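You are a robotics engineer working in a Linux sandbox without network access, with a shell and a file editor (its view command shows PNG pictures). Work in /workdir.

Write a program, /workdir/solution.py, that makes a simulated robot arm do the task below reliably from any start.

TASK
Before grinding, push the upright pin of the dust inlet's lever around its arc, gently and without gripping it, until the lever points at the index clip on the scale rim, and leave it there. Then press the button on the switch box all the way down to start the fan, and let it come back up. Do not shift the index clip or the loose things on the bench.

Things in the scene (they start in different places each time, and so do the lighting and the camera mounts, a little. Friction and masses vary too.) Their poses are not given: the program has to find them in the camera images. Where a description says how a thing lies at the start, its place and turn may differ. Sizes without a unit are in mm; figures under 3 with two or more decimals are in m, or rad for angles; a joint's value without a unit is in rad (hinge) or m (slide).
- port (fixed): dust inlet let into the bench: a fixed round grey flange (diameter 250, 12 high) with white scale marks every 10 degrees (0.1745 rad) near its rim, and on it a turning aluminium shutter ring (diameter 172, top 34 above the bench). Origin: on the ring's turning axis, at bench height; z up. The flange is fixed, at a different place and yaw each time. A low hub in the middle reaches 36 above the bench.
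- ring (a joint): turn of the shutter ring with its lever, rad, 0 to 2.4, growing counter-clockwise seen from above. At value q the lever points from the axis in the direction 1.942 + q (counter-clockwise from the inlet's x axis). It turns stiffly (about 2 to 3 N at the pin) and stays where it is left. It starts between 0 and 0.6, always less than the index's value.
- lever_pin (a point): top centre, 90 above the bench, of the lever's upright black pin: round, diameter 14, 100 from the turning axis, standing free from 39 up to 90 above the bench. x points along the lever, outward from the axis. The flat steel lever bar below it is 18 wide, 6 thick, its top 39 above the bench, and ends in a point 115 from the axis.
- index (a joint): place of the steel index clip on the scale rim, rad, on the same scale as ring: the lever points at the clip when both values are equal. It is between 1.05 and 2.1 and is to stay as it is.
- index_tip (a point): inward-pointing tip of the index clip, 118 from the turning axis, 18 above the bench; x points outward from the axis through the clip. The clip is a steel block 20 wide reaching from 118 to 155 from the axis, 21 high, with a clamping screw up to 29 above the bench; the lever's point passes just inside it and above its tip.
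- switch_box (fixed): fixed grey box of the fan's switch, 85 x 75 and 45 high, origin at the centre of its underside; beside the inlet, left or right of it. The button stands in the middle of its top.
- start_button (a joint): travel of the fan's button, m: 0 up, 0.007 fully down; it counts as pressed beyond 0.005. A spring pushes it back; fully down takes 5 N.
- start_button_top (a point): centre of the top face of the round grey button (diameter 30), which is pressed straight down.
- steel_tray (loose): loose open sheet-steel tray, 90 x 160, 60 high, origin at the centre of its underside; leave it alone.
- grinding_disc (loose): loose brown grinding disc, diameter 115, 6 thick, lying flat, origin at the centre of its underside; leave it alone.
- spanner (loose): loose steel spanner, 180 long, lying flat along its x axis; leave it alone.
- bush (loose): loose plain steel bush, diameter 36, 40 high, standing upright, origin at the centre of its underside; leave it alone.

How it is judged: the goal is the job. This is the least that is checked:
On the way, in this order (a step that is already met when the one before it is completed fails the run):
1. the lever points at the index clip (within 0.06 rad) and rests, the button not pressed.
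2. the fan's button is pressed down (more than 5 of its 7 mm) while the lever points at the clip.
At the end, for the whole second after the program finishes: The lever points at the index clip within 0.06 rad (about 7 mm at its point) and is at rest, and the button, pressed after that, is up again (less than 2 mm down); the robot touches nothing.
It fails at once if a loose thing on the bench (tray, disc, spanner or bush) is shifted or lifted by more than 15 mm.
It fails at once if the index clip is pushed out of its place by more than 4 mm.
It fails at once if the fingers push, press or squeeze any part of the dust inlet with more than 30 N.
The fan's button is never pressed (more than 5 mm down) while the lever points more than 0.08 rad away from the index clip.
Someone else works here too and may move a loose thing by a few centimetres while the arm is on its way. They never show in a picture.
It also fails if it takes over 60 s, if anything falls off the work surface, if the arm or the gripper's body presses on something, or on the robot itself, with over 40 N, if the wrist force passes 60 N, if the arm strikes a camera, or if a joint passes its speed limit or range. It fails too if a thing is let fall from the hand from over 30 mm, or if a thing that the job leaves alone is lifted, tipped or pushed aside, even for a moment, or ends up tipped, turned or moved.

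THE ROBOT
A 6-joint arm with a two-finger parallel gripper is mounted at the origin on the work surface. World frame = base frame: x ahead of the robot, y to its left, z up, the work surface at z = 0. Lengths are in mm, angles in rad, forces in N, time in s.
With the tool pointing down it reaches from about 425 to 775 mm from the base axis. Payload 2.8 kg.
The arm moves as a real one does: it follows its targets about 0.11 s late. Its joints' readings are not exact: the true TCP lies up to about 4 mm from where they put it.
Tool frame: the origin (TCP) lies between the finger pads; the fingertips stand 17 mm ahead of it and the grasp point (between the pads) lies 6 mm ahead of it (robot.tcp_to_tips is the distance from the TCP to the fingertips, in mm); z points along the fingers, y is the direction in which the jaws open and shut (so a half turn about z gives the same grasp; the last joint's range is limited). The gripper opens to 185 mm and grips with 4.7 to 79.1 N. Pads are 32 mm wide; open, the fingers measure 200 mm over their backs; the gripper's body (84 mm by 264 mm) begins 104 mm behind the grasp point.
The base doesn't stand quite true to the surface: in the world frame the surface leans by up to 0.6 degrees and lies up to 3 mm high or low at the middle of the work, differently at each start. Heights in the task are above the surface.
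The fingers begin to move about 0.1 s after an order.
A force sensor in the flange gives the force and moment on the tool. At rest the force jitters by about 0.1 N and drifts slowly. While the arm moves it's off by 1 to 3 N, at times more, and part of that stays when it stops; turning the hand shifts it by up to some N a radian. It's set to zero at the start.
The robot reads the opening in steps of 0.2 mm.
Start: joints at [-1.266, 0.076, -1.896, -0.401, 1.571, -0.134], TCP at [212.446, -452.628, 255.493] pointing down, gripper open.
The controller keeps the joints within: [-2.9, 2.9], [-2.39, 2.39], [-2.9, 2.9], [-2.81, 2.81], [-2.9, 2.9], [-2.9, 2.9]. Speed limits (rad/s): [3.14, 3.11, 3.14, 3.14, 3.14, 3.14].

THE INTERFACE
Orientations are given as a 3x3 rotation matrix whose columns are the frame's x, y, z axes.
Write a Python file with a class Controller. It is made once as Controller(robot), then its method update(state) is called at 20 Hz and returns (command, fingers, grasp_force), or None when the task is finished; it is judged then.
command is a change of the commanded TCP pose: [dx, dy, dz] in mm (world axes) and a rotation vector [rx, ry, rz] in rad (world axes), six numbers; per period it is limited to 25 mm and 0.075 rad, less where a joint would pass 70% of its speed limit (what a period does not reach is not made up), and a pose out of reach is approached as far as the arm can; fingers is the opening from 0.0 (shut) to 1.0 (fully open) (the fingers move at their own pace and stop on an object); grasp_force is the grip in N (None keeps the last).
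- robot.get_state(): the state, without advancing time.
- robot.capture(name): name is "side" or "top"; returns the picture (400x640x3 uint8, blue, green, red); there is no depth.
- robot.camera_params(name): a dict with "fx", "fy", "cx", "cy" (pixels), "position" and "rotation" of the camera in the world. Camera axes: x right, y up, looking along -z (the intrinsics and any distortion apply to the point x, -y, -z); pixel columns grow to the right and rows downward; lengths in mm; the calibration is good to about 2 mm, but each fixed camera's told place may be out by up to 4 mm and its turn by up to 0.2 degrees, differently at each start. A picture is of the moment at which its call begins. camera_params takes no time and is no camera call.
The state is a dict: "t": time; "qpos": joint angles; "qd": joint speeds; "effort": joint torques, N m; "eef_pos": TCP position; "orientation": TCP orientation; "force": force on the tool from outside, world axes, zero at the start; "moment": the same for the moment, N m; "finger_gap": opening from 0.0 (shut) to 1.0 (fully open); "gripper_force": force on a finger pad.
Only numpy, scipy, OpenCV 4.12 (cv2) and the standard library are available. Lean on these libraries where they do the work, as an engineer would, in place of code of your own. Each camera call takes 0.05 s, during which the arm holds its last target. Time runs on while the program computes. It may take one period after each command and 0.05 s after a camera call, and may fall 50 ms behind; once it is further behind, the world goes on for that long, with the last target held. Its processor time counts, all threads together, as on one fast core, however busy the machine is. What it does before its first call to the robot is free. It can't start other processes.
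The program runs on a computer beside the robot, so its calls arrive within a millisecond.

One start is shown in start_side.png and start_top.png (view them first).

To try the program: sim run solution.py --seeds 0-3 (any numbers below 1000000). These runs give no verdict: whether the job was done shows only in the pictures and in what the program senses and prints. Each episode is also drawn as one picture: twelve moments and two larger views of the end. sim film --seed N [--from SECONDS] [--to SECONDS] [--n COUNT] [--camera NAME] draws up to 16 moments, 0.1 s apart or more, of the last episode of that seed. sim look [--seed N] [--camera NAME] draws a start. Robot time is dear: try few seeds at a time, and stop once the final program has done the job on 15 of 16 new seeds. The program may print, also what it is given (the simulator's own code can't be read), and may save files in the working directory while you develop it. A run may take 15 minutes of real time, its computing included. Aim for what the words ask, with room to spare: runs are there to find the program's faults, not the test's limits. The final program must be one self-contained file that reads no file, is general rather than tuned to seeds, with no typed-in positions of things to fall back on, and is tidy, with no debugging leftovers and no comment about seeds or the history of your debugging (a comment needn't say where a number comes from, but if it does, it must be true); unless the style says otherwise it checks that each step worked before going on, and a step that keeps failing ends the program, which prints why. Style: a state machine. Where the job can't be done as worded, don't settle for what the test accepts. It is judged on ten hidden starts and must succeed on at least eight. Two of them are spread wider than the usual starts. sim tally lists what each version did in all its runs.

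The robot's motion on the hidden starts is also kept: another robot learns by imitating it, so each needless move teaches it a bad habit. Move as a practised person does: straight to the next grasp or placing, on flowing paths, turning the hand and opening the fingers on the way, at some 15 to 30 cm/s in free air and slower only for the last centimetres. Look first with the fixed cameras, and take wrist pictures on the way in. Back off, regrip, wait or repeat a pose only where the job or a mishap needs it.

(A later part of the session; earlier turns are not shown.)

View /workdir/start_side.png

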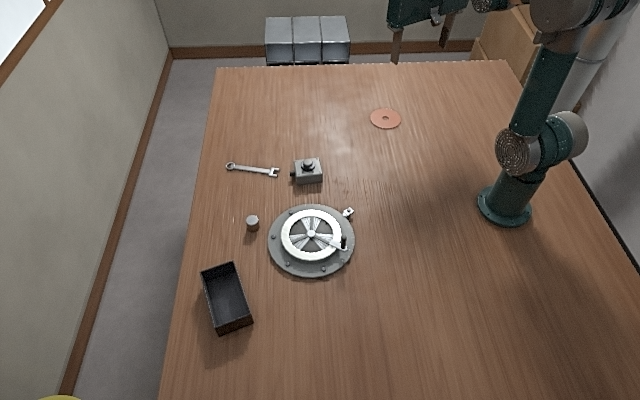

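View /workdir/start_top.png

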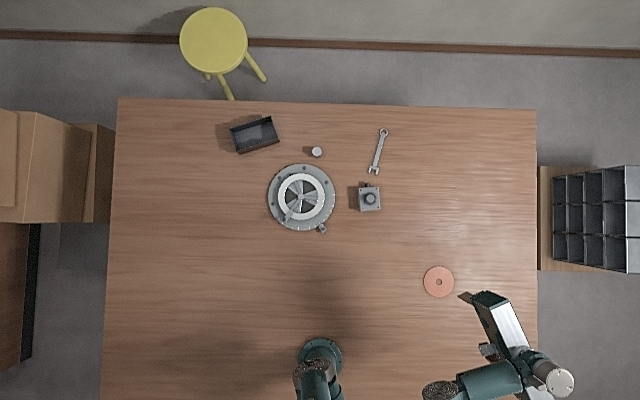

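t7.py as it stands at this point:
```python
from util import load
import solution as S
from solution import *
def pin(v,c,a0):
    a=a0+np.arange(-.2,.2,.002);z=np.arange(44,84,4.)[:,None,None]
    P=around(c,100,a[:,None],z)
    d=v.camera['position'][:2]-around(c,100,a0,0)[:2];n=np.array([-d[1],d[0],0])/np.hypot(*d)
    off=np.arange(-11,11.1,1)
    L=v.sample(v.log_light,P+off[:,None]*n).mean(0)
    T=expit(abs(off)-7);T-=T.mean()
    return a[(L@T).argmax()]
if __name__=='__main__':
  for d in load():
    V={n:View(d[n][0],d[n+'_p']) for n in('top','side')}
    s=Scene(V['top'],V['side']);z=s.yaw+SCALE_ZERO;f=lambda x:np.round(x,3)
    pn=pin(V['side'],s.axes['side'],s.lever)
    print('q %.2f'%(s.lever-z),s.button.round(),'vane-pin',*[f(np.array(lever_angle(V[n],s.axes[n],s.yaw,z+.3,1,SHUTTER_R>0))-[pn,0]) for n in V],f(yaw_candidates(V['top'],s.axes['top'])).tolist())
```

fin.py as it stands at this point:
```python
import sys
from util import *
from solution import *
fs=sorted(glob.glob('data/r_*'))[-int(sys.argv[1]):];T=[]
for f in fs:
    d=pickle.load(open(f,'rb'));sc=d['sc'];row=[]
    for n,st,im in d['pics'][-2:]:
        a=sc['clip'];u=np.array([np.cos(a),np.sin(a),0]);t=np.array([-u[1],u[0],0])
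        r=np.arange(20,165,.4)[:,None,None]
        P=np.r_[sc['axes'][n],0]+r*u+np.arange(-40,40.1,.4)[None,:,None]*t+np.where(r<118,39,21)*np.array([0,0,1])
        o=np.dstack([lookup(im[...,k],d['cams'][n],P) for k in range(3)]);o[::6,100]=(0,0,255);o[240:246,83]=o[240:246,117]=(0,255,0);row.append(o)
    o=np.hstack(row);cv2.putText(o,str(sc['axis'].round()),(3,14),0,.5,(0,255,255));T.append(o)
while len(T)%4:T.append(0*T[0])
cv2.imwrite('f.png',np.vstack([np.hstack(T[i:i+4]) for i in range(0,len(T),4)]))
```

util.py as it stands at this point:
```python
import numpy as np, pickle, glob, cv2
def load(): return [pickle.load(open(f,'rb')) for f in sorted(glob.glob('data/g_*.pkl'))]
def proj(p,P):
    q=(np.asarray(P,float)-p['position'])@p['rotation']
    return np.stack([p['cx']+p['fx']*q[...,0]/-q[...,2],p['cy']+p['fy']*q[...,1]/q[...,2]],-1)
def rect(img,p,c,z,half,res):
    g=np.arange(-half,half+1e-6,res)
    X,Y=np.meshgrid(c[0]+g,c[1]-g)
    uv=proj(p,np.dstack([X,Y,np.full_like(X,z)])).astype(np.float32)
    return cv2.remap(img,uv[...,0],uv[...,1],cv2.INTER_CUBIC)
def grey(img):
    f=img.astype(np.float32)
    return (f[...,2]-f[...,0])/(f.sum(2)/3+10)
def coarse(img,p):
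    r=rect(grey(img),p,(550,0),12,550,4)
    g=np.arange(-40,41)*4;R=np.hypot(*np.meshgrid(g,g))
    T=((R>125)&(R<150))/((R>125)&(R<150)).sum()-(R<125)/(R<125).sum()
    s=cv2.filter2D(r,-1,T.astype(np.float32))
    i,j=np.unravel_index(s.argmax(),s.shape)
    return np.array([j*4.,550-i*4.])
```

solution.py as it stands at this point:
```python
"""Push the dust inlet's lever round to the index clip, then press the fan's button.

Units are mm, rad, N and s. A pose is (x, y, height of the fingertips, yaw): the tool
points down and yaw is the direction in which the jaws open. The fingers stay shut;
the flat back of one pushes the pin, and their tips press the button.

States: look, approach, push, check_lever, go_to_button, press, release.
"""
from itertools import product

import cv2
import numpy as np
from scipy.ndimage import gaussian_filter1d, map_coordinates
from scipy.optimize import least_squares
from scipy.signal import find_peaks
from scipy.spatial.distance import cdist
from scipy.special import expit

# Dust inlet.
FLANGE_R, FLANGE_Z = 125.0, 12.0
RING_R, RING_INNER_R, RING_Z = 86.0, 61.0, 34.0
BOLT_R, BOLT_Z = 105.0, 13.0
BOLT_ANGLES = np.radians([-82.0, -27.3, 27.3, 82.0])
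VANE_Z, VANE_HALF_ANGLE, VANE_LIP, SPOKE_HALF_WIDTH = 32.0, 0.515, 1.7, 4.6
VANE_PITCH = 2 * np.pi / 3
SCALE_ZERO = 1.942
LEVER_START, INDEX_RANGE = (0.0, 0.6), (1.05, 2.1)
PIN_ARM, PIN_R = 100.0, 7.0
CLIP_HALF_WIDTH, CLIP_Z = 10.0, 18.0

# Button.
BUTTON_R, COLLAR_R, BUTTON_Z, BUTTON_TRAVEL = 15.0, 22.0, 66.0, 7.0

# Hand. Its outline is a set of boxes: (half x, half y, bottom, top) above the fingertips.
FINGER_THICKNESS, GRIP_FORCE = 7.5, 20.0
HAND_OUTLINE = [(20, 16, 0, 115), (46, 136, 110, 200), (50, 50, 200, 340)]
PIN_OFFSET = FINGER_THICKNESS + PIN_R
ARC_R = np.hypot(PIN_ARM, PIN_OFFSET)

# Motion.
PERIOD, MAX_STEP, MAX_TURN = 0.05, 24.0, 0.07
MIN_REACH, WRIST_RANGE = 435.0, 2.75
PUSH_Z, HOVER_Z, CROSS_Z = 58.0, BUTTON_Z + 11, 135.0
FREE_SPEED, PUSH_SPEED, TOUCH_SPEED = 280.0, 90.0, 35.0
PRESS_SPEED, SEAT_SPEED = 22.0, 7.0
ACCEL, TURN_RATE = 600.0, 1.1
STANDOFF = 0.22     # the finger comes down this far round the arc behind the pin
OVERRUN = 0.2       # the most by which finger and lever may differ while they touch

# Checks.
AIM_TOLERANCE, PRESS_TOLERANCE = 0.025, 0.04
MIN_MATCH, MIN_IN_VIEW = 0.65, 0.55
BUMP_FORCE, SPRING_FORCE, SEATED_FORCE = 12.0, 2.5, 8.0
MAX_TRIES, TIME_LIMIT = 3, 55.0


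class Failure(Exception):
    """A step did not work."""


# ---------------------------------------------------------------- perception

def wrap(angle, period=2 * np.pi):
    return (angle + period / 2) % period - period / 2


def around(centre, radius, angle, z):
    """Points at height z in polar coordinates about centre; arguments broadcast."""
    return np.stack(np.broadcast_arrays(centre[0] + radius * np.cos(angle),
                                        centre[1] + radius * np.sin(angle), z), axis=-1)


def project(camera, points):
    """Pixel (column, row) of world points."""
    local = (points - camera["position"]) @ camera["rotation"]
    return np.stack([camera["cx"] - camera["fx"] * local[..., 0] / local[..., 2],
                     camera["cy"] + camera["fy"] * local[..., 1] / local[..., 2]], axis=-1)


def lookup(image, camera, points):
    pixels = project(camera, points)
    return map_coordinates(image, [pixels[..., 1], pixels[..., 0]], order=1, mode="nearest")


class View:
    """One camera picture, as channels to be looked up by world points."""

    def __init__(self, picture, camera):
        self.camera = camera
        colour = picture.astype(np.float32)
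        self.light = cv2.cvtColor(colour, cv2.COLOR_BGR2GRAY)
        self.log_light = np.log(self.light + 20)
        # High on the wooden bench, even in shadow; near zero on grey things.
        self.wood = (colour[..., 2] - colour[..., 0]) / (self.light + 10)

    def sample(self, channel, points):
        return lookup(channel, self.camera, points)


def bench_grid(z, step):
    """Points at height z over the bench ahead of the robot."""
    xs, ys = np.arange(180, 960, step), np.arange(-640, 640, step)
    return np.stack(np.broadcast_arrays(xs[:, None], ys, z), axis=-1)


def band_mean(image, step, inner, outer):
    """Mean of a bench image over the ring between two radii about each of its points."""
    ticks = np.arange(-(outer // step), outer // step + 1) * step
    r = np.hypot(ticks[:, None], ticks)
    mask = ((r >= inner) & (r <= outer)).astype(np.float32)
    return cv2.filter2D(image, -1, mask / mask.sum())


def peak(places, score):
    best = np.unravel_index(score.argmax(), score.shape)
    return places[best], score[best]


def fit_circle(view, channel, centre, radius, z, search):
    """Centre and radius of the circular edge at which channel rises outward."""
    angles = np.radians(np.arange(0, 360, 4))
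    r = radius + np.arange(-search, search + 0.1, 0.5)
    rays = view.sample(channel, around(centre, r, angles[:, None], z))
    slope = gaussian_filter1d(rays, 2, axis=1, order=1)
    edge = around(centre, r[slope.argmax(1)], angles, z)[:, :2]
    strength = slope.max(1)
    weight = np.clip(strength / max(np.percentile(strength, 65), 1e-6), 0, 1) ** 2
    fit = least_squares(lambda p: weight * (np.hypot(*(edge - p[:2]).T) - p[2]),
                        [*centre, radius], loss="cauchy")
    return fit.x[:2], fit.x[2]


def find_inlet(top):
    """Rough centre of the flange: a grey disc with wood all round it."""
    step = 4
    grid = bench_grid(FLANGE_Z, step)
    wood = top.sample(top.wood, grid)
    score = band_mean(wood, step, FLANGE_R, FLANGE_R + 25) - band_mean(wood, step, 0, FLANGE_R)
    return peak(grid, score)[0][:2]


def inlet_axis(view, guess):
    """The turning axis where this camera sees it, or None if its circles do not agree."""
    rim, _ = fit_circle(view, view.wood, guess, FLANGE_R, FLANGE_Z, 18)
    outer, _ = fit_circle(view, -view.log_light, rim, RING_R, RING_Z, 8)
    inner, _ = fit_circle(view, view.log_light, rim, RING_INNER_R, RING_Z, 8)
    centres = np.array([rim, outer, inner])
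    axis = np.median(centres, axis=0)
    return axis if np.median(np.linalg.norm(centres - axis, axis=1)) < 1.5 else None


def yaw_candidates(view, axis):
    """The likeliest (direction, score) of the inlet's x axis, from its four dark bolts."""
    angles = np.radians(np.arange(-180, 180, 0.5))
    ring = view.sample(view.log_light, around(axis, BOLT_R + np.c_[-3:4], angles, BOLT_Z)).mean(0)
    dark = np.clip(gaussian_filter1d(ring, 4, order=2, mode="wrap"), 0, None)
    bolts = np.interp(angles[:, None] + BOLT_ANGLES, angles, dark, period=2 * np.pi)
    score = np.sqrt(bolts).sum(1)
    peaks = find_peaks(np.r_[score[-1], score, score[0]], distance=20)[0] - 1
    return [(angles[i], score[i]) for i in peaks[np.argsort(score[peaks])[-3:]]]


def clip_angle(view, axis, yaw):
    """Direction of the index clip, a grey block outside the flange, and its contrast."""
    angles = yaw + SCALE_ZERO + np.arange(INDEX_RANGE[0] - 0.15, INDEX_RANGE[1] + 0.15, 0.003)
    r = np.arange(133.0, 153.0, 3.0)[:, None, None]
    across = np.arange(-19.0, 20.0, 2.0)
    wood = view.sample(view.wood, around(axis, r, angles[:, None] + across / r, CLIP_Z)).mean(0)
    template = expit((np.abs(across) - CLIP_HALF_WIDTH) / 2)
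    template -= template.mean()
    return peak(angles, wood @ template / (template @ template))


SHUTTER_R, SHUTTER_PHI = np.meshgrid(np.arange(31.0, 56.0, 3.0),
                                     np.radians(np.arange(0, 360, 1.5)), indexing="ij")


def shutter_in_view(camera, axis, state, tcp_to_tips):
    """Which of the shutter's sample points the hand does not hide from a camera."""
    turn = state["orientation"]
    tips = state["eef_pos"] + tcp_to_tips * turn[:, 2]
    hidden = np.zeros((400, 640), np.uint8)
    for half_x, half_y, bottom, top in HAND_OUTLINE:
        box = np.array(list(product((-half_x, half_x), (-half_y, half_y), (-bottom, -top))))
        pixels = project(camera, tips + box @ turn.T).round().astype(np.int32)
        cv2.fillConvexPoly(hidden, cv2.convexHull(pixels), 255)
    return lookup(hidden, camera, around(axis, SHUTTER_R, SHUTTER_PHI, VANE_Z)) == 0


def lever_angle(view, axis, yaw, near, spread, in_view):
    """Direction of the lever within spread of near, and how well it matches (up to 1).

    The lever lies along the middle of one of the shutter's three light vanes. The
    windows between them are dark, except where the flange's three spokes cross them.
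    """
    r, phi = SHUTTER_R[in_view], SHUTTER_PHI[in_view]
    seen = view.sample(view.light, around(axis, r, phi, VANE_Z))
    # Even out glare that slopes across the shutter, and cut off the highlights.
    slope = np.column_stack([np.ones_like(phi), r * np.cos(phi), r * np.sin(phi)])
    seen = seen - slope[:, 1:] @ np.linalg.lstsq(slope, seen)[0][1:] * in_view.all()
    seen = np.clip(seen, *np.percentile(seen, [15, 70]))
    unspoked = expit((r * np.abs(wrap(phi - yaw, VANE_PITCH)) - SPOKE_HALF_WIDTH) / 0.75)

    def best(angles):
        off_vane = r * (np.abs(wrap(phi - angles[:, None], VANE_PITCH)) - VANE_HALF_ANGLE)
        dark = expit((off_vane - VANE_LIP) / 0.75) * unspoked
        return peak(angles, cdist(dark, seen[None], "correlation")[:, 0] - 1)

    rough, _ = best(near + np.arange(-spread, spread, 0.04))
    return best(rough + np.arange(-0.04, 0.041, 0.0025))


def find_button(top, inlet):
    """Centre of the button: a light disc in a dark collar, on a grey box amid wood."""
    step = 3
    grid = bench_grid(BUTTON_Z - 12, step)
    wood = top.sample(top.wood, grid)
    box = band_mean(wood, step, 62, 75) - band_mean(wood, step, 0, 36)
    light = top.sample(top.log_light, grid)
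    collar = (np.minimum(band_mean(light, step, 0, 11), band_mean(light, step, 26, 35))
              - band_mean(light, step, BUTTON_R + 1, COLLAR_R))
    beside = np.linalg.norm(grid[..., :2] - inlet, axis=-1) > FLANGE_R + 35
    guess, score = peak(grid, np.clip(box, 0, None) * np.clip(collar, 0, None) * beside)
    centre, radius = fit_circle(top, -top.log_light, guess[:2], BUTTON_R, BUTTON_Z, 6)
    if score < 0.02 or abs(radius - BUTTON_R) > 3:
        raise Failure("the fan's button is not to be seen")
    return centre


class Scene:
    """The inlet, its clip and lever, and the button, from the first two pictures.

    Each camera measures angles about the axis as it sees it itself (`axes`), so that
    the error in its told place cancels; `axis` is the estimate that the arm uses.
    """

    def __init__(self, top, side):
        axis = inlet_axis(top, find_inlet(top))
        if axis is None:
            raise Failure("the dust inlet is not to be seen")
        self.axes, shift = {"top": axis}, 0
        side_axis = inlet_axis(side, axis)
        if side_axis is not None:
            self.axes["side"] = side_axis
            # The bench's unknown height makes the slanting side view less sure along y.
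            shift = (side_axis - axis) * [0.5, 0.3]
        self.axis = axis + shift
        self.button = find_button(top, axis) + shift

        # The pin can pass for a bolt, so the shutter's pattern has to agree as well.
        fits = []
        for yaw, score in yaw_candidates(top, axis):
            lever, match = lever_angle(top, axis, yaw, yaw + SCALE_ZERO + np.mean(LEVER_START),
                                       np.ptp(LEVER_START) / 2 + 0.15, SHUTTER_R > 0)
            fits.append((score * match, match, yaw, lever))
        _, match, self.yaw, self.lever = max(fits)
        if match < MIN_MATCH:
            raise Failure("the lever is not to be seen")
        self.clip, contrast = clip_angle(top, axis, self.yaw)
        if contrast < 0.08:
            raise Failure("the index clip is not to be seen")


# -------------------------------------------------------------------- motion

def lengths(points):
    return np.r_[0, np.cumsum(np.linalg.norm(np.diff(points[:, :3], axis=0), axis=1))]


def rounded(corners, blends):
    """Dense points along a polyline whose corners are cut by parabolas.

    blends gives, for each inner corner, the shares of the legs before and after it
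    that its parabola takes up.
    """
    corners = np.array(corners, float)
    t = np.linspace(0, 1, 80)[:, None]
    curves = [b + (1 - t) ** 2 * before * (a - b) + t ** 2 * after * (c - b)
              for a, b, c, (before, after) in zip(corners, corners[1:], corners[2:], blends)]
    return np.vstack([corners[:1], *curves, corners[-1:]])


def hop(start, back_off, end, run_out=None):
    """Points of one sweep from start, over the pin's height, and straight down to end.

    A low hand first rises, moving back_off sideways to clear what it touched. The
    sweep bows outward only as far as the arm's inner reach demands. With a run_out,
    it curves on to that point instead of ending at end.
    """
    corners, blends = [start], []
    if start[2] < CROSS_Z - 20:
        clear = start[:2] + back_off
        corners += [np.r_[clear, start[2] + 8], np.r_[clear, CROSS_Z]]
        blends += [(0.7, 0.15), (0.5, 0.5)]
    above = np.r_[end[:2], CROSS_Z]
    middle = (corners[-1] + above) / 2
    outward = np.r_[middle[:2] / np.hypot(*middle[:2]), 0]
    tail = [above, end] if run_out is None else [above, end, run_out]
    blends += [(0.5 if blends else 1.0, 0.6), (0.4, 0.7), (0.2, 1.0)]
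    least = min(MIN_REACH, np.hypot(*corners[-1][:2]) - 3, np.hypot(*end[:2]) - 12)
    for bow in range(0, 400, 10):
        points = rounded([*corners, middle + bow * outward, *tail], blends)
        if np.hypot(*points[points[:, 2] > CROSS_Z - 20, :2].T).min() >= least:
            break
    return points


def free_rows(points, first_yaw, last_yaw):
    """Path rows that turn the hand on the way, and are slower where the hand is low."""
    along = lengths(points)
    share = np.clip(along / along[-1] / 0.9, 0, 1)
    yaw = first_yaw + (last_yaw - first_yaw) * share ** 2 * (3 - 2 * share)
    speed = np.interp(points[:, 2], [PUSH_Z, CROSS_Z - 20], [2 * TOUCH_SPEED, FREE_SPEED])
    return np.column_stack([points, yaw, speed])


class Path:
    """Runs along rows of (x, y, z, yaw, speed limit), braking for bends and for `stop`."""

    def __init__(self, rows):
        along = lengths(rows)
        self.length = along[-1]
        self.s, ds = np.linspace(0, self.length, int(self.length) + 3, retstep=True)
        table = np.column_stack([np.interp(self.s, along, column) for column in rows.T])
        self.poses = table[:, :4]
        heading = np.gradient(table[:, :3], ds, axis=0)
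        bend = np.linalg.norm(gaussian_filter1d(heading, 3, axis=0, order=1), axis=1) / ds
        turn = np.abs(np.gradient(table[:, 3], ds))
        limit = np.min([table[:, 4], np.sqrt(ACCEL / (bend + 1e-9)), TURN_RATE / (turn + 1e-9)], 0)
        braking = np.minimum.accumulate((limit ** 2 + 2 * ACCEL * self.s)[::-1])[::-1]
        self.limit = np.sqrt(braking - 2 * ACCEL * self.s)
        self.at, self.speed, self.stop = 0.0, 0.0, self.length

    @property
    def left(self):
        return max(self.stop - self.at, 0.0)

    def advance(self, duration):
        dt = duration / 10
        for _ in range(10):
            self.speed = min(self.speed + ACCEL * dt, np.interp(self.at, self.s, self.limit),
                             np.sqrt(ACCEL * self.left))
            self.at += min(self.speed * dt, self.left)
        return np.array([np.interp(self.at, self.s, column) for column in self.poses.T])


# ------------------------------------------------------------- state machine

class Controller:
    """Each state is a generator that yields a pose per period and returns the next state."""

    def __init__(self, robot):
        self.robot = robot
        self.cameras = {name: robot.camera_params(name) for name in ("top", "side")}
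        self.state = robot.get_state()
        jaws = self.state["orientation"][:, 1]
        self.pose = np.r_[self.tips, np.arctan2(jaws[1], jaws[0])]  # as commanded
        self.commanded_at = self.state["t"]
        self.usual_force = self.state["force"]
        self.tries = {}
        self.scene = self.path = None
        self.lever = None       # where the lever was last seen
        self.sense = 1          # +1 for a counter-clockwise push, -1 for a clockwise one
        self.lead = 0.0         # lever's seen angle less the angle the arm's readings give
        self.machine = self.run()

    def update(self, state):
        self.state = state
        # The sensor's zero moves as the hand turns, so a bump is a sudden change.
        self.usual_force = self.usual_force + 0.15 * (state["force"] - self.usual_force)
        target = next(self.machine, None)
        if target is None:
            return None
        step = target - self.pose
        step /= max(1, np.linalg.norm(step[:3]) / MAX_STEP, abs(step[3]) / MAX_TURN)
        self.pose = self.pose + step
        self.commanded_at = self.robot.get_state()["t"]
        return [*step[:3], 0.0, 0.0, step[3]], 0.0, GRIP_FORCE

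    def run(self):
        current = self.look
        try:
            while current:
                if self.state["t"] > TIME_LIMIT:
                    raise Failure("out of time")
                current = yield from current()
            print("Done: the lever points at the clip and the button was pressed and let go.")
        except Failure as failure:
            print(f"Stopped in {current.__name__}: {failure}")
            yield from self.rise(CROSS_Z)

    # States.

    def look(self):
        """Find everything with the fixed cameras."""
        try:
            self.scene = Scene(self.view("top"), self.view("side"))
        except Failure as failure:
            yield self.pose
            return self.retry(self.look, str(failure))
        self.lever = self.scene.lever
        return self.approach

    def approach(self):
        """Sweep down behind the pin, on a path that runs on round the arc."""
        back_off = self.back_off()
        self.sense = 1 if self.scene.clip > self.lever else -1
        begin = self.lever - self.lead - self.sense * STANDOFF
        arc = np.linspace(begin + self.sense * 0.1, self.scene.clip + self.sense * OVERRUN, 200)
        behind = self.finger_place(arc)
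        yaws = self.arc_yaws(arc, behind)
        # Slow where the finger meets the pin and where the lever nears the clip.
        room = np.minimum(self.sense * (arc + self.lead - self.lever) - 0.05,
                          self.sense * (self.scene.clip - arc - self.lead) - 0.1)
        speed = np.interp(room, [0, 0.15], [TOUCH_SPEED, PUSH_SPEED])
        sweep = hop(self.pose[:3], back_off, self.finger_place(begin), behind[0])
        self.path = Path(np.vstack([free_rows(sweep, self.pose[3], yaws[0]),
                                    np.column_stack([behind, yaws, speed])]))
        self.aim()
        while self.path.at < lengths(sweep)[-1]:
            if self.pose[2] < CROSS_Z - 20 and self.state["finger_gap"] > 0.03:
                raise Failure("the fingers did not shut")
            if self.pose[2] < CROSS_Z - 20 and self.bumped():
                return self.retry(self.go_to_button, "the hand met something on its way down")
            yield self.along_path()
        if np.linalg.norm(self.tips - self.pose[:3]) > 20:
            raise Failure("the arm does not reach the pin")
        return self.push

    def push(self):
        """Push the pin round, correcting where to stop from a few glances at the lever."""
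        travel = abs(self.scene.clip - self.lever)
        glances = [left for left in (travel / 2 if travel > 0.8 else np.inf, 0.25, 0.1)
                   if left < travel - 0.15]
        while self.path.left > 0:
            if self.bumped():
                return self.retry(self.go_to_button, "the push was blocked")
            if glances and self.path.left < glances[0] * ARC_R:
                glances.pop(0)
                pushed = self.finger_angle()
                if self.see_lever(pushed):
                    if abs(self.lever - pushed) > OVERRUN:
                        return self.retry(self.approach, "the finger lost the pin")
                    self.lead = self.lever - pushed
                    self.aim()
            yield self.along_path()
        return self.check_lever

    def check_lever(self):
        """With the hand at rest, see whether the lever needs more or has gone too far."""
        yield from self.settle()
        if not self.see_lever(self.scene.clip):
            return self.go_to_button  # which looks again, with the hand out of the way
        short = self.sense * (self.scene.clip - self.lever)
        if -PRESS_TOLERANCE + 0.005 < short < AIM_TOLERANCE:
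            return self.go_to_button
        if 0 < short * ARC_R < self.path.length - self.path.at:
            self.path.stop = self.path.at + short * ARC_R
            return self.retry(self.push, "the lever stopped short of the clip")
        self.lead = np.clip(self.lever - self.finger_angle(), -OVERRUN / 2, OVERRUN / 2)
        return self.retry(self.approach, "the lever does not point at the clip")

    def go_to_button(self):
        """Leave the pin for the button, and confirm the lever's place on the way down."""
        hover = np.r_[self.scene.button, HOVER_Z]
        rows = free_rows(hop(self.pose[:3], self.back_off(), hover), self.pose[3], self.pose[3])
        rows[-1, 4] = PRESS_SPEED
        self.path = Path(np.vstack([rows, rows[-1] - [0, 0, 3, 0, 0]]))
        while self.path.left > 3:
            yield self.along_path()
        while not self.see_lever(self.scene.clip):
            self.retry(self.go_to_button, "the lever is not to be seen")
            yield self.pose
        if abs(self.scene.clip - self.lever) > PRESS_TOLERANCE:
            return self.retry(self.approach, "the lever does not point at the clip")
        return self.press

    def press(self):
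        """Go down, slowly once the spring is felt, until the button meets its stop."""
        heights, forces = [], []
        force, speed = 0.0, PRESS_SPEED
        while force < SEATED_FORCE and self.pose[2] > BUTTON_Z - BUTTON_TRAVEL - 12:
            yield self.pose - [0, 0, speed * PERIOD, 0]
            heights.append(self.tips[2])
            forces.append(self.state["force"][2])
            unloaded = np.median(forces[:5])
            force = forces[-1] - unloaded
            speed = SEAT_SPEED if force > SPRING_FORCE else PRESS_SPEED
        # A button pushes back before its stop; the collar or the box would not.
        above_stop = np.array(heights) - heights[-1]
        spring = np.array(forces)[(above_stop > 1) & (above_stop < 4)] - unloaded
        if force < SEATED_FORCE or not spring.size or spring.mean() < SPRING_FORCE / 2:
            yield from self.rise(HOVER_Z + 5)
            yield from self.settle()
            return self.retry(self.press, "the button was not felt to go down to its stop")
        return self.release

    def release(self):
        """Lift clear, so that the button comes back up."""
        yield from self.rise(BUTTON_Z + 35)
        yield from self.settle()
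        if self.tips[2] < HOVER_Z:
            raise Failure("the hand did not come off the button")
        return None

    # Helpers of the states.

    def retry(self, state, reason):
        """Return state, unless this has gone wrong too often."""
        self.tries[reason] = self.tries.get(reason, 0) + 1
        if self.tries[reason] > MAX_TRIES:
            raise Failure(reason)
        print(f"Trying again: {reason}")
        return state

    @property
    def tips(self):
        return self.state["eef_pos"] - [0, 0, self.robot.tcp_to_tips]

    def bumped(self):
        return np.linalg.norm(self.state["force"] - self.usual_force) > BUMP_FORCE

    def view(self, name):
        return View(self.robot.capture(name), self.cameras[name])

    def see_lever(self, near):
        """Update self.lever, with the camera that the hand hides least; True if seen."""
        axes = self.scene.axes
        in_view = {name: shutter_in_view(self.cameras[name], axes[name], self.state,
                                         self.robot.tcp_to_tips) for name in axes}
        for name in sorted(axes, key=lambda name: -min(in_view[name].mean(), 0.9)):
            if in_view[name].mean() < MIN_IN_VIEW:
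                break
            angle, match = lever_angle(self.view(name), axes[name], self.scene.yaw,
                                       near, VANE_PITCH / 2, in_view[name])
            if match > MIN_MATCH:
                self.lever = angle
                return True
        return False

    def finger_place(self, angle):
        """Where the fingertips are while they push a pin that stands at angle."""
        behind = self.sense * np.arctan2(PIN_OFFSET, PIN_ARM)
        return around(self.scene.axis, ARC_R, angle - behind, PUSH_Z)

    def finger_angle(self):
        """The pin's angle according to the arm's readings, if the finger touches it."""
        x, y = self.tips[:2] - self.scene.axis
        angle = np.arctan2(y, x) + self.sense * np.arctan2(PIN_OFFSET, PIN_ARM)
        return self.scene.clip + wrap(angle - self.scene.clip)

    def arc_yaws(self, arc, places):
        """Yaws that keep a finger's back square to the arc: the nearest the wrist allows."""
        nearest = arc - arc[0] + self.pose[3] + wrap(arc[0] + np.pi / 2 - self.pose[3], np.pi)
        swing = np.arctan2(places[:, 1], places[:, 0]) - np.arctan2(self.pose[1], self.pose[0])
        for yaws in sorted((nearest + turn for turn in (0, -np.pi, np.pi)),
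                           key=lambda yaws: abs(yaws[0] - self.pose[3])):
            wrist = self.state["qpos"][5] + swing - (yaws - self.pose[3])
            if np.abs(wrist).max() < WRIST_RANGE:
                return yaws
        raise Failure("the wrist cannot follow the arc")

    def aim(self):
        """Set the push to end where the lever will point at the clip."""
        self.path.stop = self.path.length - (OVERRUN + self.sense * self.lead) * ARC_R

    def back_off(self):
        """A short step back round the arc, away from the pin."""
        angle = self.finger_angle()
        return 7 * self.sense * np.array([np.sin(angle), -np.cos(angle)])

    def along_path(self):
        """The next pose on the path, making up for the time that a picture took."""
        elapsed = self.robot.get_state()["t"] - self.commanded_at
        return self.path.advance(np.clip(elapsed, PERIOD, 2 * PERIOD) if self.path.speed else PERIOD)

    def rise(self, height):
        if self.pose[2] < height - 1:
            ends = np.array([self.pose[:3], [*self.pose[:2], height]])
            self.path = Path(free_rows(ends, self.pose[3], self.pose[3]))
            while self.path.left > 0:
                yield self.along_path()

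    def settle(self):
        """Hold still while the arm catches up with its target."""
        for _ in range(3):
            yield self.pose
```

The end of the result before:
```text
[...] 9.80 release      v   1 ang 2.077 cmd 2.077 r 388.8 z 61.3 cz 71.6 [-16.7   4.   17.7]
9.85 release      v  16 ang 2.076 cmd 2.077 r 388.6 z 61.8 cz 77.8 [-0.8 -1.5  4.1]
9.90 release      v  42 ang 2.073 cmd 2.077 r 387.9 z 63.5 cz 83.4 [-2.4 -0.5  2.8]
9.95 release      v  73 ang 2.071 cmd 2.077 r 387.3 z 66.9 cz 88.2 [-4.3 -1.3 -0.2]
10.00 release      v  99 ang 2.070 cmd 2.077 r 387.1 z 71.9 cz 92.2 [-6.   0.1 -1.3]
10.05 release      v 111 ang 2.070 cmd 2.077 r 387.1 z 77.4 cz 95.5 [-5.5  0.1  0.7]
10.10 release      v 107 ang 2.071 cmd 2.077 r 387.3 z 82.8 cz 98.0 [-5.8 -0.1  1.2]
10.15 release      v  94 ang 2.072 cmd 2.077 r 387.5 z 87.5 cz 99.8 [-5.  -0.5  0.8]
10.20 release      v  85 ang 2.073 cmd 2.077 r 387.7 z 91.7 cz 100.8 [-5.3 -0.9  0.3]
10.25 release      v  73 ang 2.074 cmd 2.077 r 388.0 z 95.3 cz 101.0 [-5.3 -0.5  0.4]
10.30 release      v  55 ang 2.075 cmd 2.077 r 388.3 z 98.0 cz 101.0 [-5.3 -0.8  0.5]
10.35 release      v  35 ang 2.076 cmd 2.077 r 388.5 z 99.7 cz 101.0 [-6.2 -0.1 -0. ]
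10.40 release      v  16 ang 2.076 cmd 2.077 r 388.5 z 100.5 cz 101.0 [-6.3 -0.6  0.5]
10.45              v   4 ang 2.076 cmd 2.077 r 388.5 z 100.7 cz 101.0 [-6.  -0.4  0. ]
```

```bash
cd /workdir; python3 - <<'E'
s=open('solution.py').read()
def R(a,b):
    global s
    assert s.count(a)==1,a
    s=s.replace(a,b)
R("SPOKE_HALF_WIDTH = 32.0,","SPOKE_HALF_WIDTH = 30.0,")
R('''    # Even out glare that slopes across the shutter, and cut off the highlights.
    slope = np.column_stack([np.ones_like(phi), r * np.cos(phi), r * np.sin(phi)])
    seen = seen - slope[:, 1:] @ np.linalg.lstsq(slope, seen)[0][1:] * in_view.all()
    seen = np.clip(seen, *np.percentile(seen, [15, 70]))
''','''    seen = np.clip(seen, *np.percentile(seen, [15, 70]))  # cut off the highlights
''')
R('''        glances = [left for left in (travel / 2 if travel > 0.8 else np.inf, 0.25, 0.1)
                   if left < travel - 0.15]
''','''        # The vanes look alike, so a long push needs a glance half way to keep track.
        glances = [travel / 2] if travel > 1.2 else []
        glances += [left for left in (0.25, 0.07) if left < travel - 0.15]
''')
R("speed = SEAT_SPEED if force > SPRING_FORCE else PRESS_SPEED","speed = np.interp(force, [SPRING_FORCE, 3 * SPRING_FORCE], [PRESS_SPEED, SEAT_SPEED])")
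R("spring.mean() < SPRING_FORCE / 2","spring.mean() < SPRING_FORCE")
R("SEATED_FORCE = 12.0, 2.5, 8.0","SEATED_FORCE = 12.0, 1.1, 8.0")
R("SEAT_SPEED = 22.0, 7.0","SEAT_SPEED = 22.0, 6.0")
R("return 7 * self.sense","return 11 * self.sense")
R("np.r_[clear, start[2] + 8]","np.r_[clear, start[2] + 4]")
R("[(0.7, 0.15), (0.5, 0.5)]","[(0.6, 0.15), (0.5, 0.5)]")
R('''        for _ in range(3):
            yield self.pose
''','''        for _ in range(8):
            before = self.tips
            yield self.pose
            if np.linalg.norm(self.tips - before) < SEAT_SPEED * PERIOD:
                break
''')
R("AIM_TOLERANCE, PRESS_TOLERANCE = 0.025, 0.04","AIM_TOLERANCE, PRESS_TOLERANCE = 0.025, 0.035")
R("-PRESS_TOLERANCE + 0.005 < short","-PRESS_TOLERANCE < short")
open('solution.py','w').write(s)
E
python3 t7.py | cut -c1-75; sh mkdev.sh
cp dev.py devA.py; cat >> devA.py <<'E'
    def aim(s):
        super().aim()
        if not s.tries: s.path.stop+=10
E
cp dev.py devB.py; cat >> devB.py <<'E'
    def finger_place(s,a):
        p=super().finger_place(a)
        if not s.tries: p[...,2]+=45
        return p
E
sim run dev.py --seeds 2-4; sim run devA.py --seeds 1-1; sim run devB.py --seeds 11-11; python3 fin.py 5
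```

View /workdir/f.png

```text
q 0.24 [ 614. -121.] vane-pin [-0.002  0.963] [0.003 0.929] [[-1.545, 0.392
q 0.47 [433. 208.] vane-pin [0.06  0.936] [0.068 0.933] [[-0.428, 0.219], [
q 0.57 [ 640. -106.] vane-pin [0.012 0.963] [0.022 0.939] [[-1.457, 0.413],
q 0.56 [562. 170.] vane-pin [0.032 0.933] [-0.003  0.878] [[0.681, 0.389], 
q 0.31 [ 654. -151.] vane-pin [-0.008  0.965] [0.005 0.916] [[-1.475, 0.412
q 0.35 [476. 195.] vane-pin [-0.016  0.96 ] [-0.021  0.516] [[1.047, 0.318]
q 0.32 [432. 268.] vane-pin [0.    0.957] [0.    0.771] [[0.62, 0.404], [-1
q 0.11 [456. -61.] vane-pin [0.008 0.945] [0.013 0.926] [[1.3, 0.29], [-0.6
q 0.33 [ 559. -141.] vane-pin [-0.01   0.966] [-0.002  0.929] [[-1.117, 0.3
q 0.58 [479. 257.] vane-pin [0.06  0.971] [0.078 0.883] [[1.257, 0.353], [-
q 0.36 [443. -85.] vane-pin [0.004 0.967] [0.004 0.936] [[0.393, 0.384], [-
q 0.19 [ 488. -273.] vane-pin [-0.006  0.953] [0.004 0.895] [[-1.388, 0.274
seed 2: ran (12.4 s)
  peaks (forces smoothed over 0.04 s; joint_speed as a share of its limit): {'wrist_N': 17.18, 'joint_speed': 0.32}
  printed:
    t5.10 finger-0.346 | top vis1.00 lever-0.418 m0.94
    t5.65 finger-0.051 | top vis1.00 lever-0.098 m0.92
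    t6.20 finger+0.044 | top vis0.99 lever+0.003 m0.95
    t8.75 finger+2.205 | top vis1.00 lever+0.005 m0.95
    Done: the lever points at the clip and the button was pressed and let go.
    axis [543. 168.] button [ 640. -106.] maxbump 3.9 minr 437 q6 1.60
    stop z 57.7 spring 4.1
seed 3: ran (11.7 s)
  peaks (forces smoothed over 0.04 s; joint_speed as a share of its limit): {'wrist_N': 19.03, 'joint_speed': 0.33}
  printed:
    t4.20 finger-0.362 | side vis1.00 lever-0.345 m0.63 | top vis0.82 lever-0.295 m0.96
    t4.45 finger-0.211 | top vis0.94 lever-0.186 m0.96
    t5.10 finger-0.030 | top vis1.00 lever-0.005 m0.95
    t7.95 finger-1.527 | top vis1.00 lever+0.003 m0.96
    Done: the lever points at the clip and the button was pressed and let go.
    axis [ 628. -237.] button [475. 195.] maxbump 4.3 minr 484 q6 0.99
    stop z 56.5 spring 3.6
seed 4: ran (12.45 s)
  peaks (forces smoothed over 0.04 s; joint_speed as a share of its limit): {'wrist_N': 17.38, 'joint_speed': 0.37}
  printed:
    t5.05 finger-0.713 | top vis1.00 lever-0.708 m0.94
    t5.45 finger-0.368 | top vis1.00 lever-0.368 m0.93
    t5.80 finger-0.132 | top vis1.00 lever-0.134 m0.94
    t6.45 finger-0.001 | top vis0.96 lever-0.002 m0.95
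    t9.10 finger+2.123 | top vis1.00 lever+0.003 m0.96
    Done: the lever points at the clip and the button was pressed and let go.
    axis [566. 161.] button [ 654. -151.] maxbump 3.2 minr 438 q6 1.85
    stop z 61.8 spring 3.4
seed 2 drawn, picture: /workdir/pics/film_20_2.png
seed 3 drawn, picture: /workdir/pics/film_20_3.png
seed 4 drawn, picture: /workdir/pics/film_20_4.png
3 run
seed 1: ran (15.6 s)
  peaks (forces smoothed over 0.04 s; joint_speed as a share of its limit): {'wrist_N': 5.01, 'joint_speed': 0.33}
  printed:
    t4.35 finger-0.228 | top vis1.00 lever-0.260 m0.90
    t4.90 finger+0.001 | top vis1.00 lever-0.034 m0.94
    t5.40 finger+0.129 | top vis1.00 lever+0.115 m0.95
    Trying again: the lever does not point at the clip
    t8.10 finger+0.019 | top vis1.00 lever-0.042 m0.95
    Trying again: the lever does not point at the clip
    t10.75 finger+0.065 | top vis1.00 lever+0.048 m0.95
    Trying again: the lever does not point at the clip
    t13.25 finger+0.021 | top vis1.00 lever-0.040 m0.95
    Stopped in check_lever: the lever does not point at the clip
    axis [ 600. -133.] button [433. 208.] maxbump 4.8 minr 450 q6 1.69
seed 1 drawn, picture: /workdir/pics/film_21_1.png
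1 run
seed 11: ran (15.5 s)
  peaks (forces smoothed over 0.04 s; joint_speed as a share of its limit): {'wrist_N': 22.5, 'joint_speed': 0.31}
  printed:
    t5.25 finger-0.316 | top vis1.00 lever-0.938 m0.95
    Trying again: the finger lost the pin
    t8.25 finger-0.325 | top vis1.00 lever-0.320 m0.96
    t8.55 finger-0.124 | top vis1.00 lever-0.124 m0.95
    t9.15 finger-0.001 | top vis1.00 lever+0.005 m0.93
    t11.90 finger+2.239 | top vis1.00 lever+0.008 m0.94
    Done: the lever points at the clip and the button was pressed and let go.
    axis [426. 254.] button [442. -84.] maxbump 3.5 minr 438 q6 2.08
    stop z 56.3 spring 3.2
seed 11 drawn, picture: /workdir/pics/film_22_11.png
1 run
```

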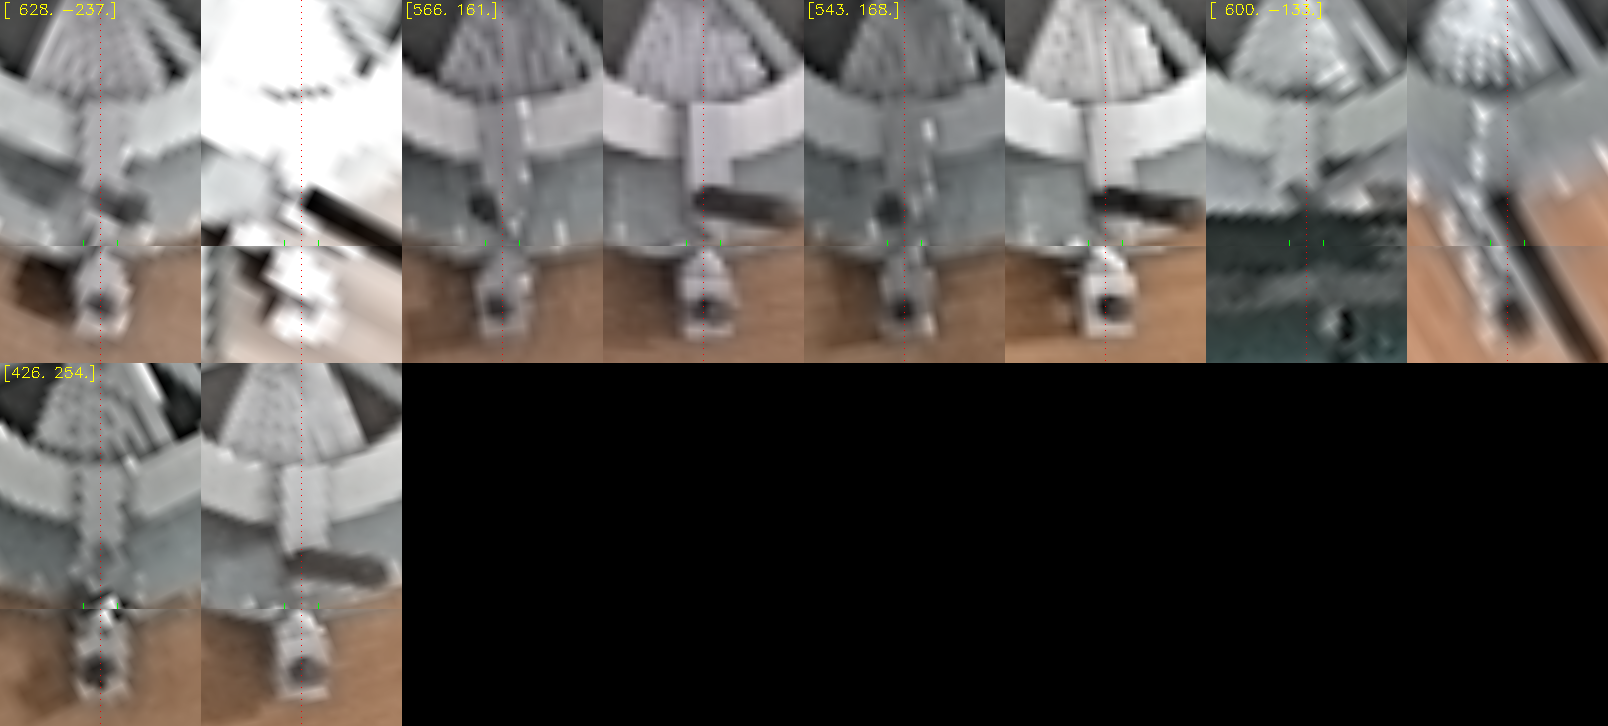

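```bash
cd /workdir; python3 - <<'E'
s=open('solution.py').read()
def R(a,b):
    global s
    assert s.count(a)==1,a
    s=s.replace(a,b)
R('''        self.sense = 1 if self.scene.clip > self.lever else -1
''','''        if self.sense * (self.scene.clip - self.lever) < 0:
            self.sense = -self.sense
            self.lead += self.sense * REVERSAL_MARGIN
''')
R('''
# Checks.
''','''REVERSAL_MARGIN = 0.05  # a push from the pin's other side first aims this much short

# Checks.
''')
R("STANDOFF = 0.22     #","STANDOFF = 0.22         #")
R("OVERRUN = 0.2       #","OVERRUN = 0.2           #")
R('''                pushed = self.finger_angle()
                if self.see_lever(pushed):
                    if abs(self.lever - pushed) > OVERRUN:
                        return self.retry(self.approach, "the finger lost the pin")
                    self.lead = self.lever - pushed
''','''                if self.see_lever(self.finger_angle()):
                    lead = self.lever - self.finger_angle()
                    if abs(lead) > OVERRUN:
                        return self.retry(self.approach, "the finger lost the pin")
                    self.lead = lead
''')
R('''    def view(self, name):
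''','''    def view(self, name):
        """Take a picture, leaving self.state at the picture's moment."""
        self.state = self.robot.get_state()
''')
open('solution.py','w').write(s)
E
sed -i 's/im=s.robot.capture(n);/s.state=s.robot.get_state();im=s.robot.capture(n);/' mkdev.sh; sh mkdev.sh
cp dev.py devA.py; cat >> devA.py <<'E'
    def aim(s):
        super().aim()
        if not s.tries: s.path.stop+=10
E
sim run devA.py --seeds 1-1; sim run dev.py --seeds 100-103; python3 fin.py 5
```

View /workdir/f.png

```text
seed 1: ran (14.8 s)
  peaks (forces smoothed over 0.04 s; joint_speed as a share of its limit): {'wrist_N': 17.35, 'joint_speed': 0.33}
  printed:
    t4.35 finger-0.228 | top vis1.00 lever-0.260 m0.90
    t4.90 finger+0.001 | top vis1.00 lever-0.034 m0.94
    t5.40 finger+0.129 | top vis1.00 lever+0.115 m0.95
    Trying again: the lever does not point at the clip
    t8.10 finger+0.068 | top vis1.00 lever+0.025 m0.96
    Trying again: the lever stopped short of the clip
    t8.50 finger+0.042 | top vis1.00 lever-0.005 m0.96
    t11.40 finger-2.223 | top vis1.00 lever-0.005 m0.97
    Done: the lever points at the clip and the button was pressed and let go.
    axis [ 600. -133.] button [433. 208.] maxbump 4.8 minr 450 q6 1.74
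    stop z 60.5 spring 3.5
seed 1 drawn, picture: /workdir/pics/film_23_1.png
1 run
seed 100: ran (11.65 s)
  peaks (forces smoothed over 0.04 s; joint_speed as a share of its limit): {'wrist_N': 21.9, 'joint_speed': 0.39}
  printed:
    t4.70 finger-0.729 | top vis1.00 lever-0.721 m0.95
    t5.10 finger-0.381 | top vis0.96 lever-0.373 m0.95
    t5.45 finger-0.140 | side vis1.00 lever-0.103 m0.91
    t6.00 finger-0.043 | side vis1.00 lever-0.002 m0.90
    t8.15 finger+1.103 | top vis1.00 lever-0.002 m0.95
    Done: the lever points at the clip and the button was pressed and let go.
    axis [599.  48.] button [ 467. -150.] maxbump 5.1 minr 435 q6 1.50
    stop z 59.4 spring 4.2
seed 101: ran (11.6 s)
  peaks (forces smoothed over 0.04 s; joint_speed as a share of its limit): {'wrist_N': 16.05, 'joint_speed': 0.41}
  printed:
    t3.90 finger-0.716 | top vis0.97 lever-0.701 m0.96
    t4.30 finger-0.371 | top vis1.00 lever-0.348 m0.95
    t4.60 finger-0.155 | top vis1.00 lever-0.122 m0.97
    t5.15 finger-0.036 | top vis1.00 lever+0.005 m0.97
    t8.00 finger-2.500 | top vis1.00 lever+0.010 m0.98
    Done: the lever points at the clip and the button was pressed and let go.
    axis [ 529. -121.] button [676. 216.] maxbump 4.1 minr 438 q6 1.13
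    stop z 57.0 spring 3.8
seed 102: ran (11.8 s)
  peaks (forces smoothed over 0.04 s; joint_speed as a share of its limit): {'wrist_N': 16.22, 'joint_speed': 0.32}
  printed:
    t4.80 finger-0.365 | top vis1.00 lever-0.392 m0.96
    t5.25 finger-0.095 | top vis0.97 lever-0.117 m0.96
    t5.85 finger+0.019 | top vis0.92 lever+0.000 m0.96
    t8.15 finger+1.878 | top vis1.00 lever+0.008 m0.91
    Done: the lever points at the clip and the button was pressed and let go.
    axis [606. 111.] button [ 582. -117.] maxbump 3.1 minr 435 q6 1.45
    stop z 56.9 spring 3.4
seed 103: ran (10.8 s)
  peaks (forces smoothed over 0.04 s; joint_speed as a share of its limit): {'wrist_N': 21.13, 'joint_speed': 0.35}
  printed:
    t3.75 finger-0.335 | top vis1.00 lever-0.375 m0.92
    t4.20 finger-0.083 | top vis1.00 lever-0.125 m0.94
    t4.75 finger+0.040 | top vis1.00 lever-0.005 m0.94
    t7.05 finger-1.764 | top vis1.00 lever-0.002 m0.94
    Done: the lever points at the clip and the button was pressed and let go.
    axis [ 503. -193.] button [473.  54.] maxbump 3.8 minr 438 q6 1.15
    stop z 56.5 spring 3.9
seed 100 drawn, picture: /workdir/pics/film_27_100.png
seed 101 drawn, picture: /workdir/pics/film_27_101.png
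seed 102 drawn, picture: /workdir/pics/film_27_102.png
seed 103 drawn, picture: /workdir/pics/film_27_103.png
4 run
```

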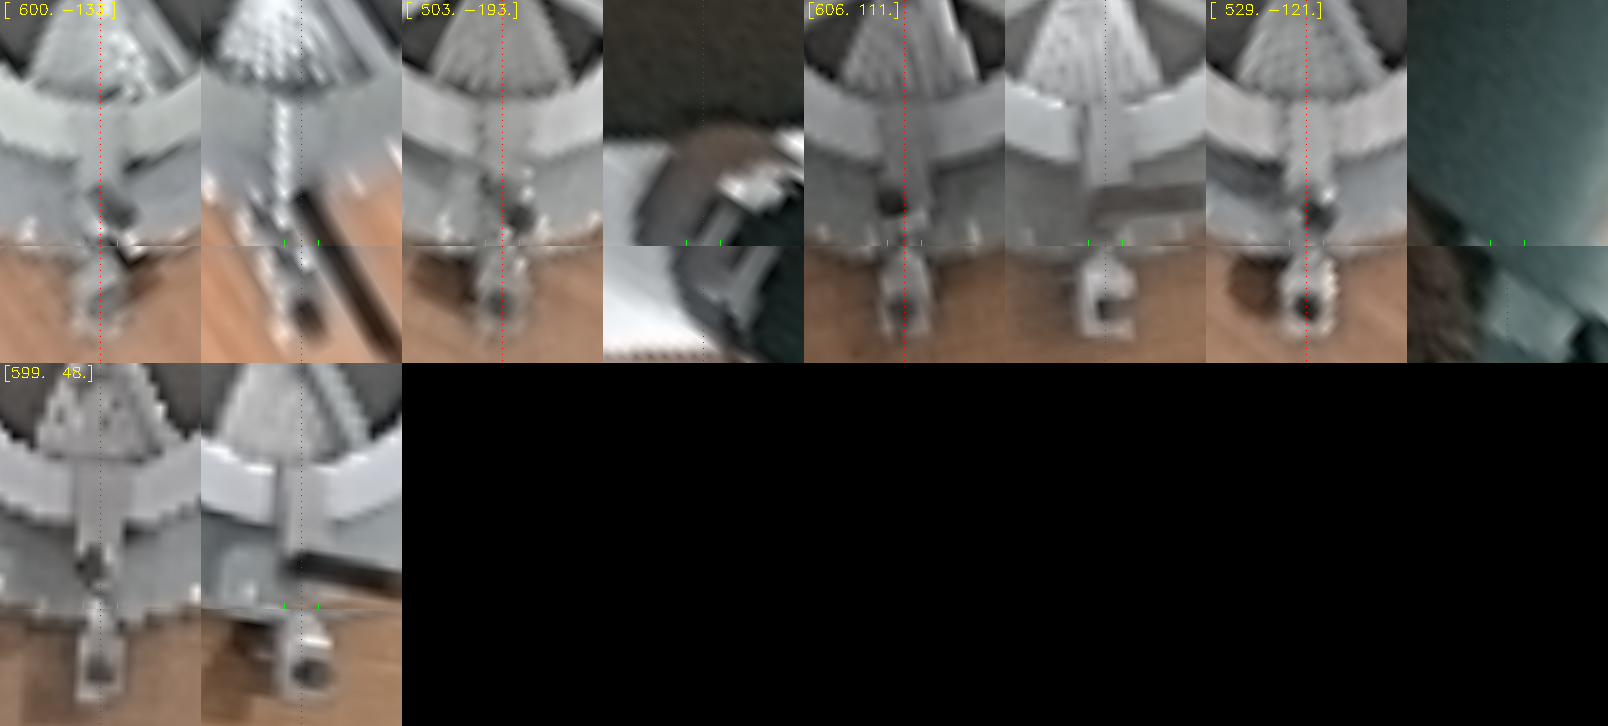

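```bash
cd /workdir; cat > t9.py <<'E'
from util import *
import solution as S
from solution import *
pk=S.peak;fc=S.fit_circle;rec=[];cs=[]
def P(a,b):
    r=pk(a,b)
    if b.ndim==2:
        m=np.linalg.norm(a-r[0],axis=-1)>70;rec.append((round(float(r[1]),3),round(float(b[m].max()),3)))
    return r
def F(*a):
    r=fc(*a);cs.append(r);return r
S.peak=P;S.fit_circle=F
sets=[{n:(d[n][0],d[n+'_p']) for n in('top','side')} for d in load()]
R=[pickle.load(open(f,'rb')) for f in sorted(glob.glob('data/r_*'))]
sets+=[{n:(im,d['cams'][n]) for n,_,im in d['pics'][:2]} for d in R[-4:]]
for x in sets:
    rec.clear();cs.clear();t=View(*x['top']);s=Scene(t,View(*x['side']))
    ag=[np.median(np.linalg.norm(np.array([c[0] for c in cs[i:i+3]])-np.median([c[0] for c in cs[i:i+3]],0),axis=1)).round(2) for i in(0,3)]
    print('inlet,button best/2nd',rec,'agree',*ag,'btn r %.1f'%cs[-1][1],'clip %.2f'%clip_angle(t,s.axes['top'],s.yaw)[1])
for d in R[4:]:
    sc=d['sc'];L=d['log']
    def clear(l,a):
        q=(around(sc['axis'],100,a,0)-l['eef_pos'])@l['orientation'];h=np.hypot(max(abs(q[0])-16,0),max(abs(q[1])-7.5,0))-7
        return np.hypot(max(h,0),max(l['eef_pos'][2]-17-90,0))
    P_=[l for l in L if l['name']=='press']
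    if not P_: continue
    z=np.array([l['eef_pos'][2]-17 for l in P_]);f=np.array([l['force'][2] for l in P_]);f-=np.median(f[:5])
    i=np.where(f<.6)[0][-1]
    print('approach clear %.0f'%min(clear(l,sc['lever']) for l in L if l['name']=='approach' and l['eef_pos'][2]>90 and l['t']<5),'leave clear %.0f'%min(clear(l,sc['clip']) for l in L if l['name']=='go_to_button' and l['eef_pos'][2]>100),'travel %.1f'%(z[i]-z[-1]),'peak %.0f'%max(l['force'][2]-P_[0]['force'][2] for l in L if l['name']=='release'))
E
python3 t9.py
```

```text
inlet,button best/2nd [(0.393, 0.269), (0.356, 0.066)] agree 0.02 0.28 btn r 15.3 clip 0.37
inlet,button best/2nd [(0.387, 0.281), (0.302, 0.026)] agree 0.1 0.21 btn r 15.2 clip 0.31
inlet,button best/2nd [(0.427, 0.225), (0.439, 0.053)] agree 0.24 0.45 btn r 15.3 clip 0.33
inlet,button best/2nd [(0.362, 0.138), (0.364, 0.032)] agree 0.34 0.16 btn r 15.6 clip 0.25
inlet,button best/2nd [(0.37, 0.265), (0.326, 0.034)] agree 0.23 0.29 btn r 14.8 clip 0.32
inlet,button best/2nd [(0.338, 0.204), (0.288, 0.053)] agree 0.28 0.97 btn r 15.3 clip 0.33
inlet,button best/2nd [(0.347, 0.249), (0.328, 0.036)] agree 0.48 0.62 btn r 15.7 clip 0.28
inlet,button best/2nd [(0.374, 0.22), (0.42, 0.051)] agree 0.19 0.35 btn r 15.6 clip 0.34
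inlet,button best/2nd [(0.371, 0.209), (0.25, 0.024)] agree 0.08 0.27 btn r 15.1 clip 0.30
inlet,button best/2nd [(0.359, 0.211), (0.352, 0.043)] agree 0.43 0.58 btn r 15.4 clip 0.28
inlet,button best/2nd [(0.402, 0.178), (0.351, 0.047)] agree 0.18 0.09 btn r 15.3 clip 0.34
inlet,button best/2nd [(0.357, 0.219), (0.186, 0.022)] agree 0.21 0.29 btn r 14.7 clip 0.30
inlet,button best/2nd [(0.361, 0.268), (0.349, 0.048)] agree 0.13 1.08 btn r 15.0 clip 0.30
inlet,button best/2nd [(0.39, 0.217), (0.248, 0.023)] agree 0.14 0.25 btn r 14.5 clip 0.33
inlet,button best/2nd [(0.37, 0.232), (0.286, 0.063)] agree 0.21 0.44 btn r 15.1 clip 0.34
inlet,button best/2nd [(0.328, 0.191), (0.17, 0.012)] agree 0.07 0.03 btn r 14.7 clip 0.24
approach clear 20 leave clear 15 travel 7.9 peak 17
approach clear 19 leave clear 8 travel 7.3 peak 14
approach clear 19 leave clear 3 travel 7.9 peak 15
approach clear 28 leave clear 7 travel 6.8 peak 21
approach clear 22 leave clear 13 travel 7.9 peak 17
approach clear 22 leave clear 10 travel 7.5 peak 20
approach clear 18 leave clear 6 travel 7.4 peak 15
approach clear 22 leave clear 16 travel 8.1 peak 13
approach clear 19 leave clear 12 travel 7.8 peak 20
```

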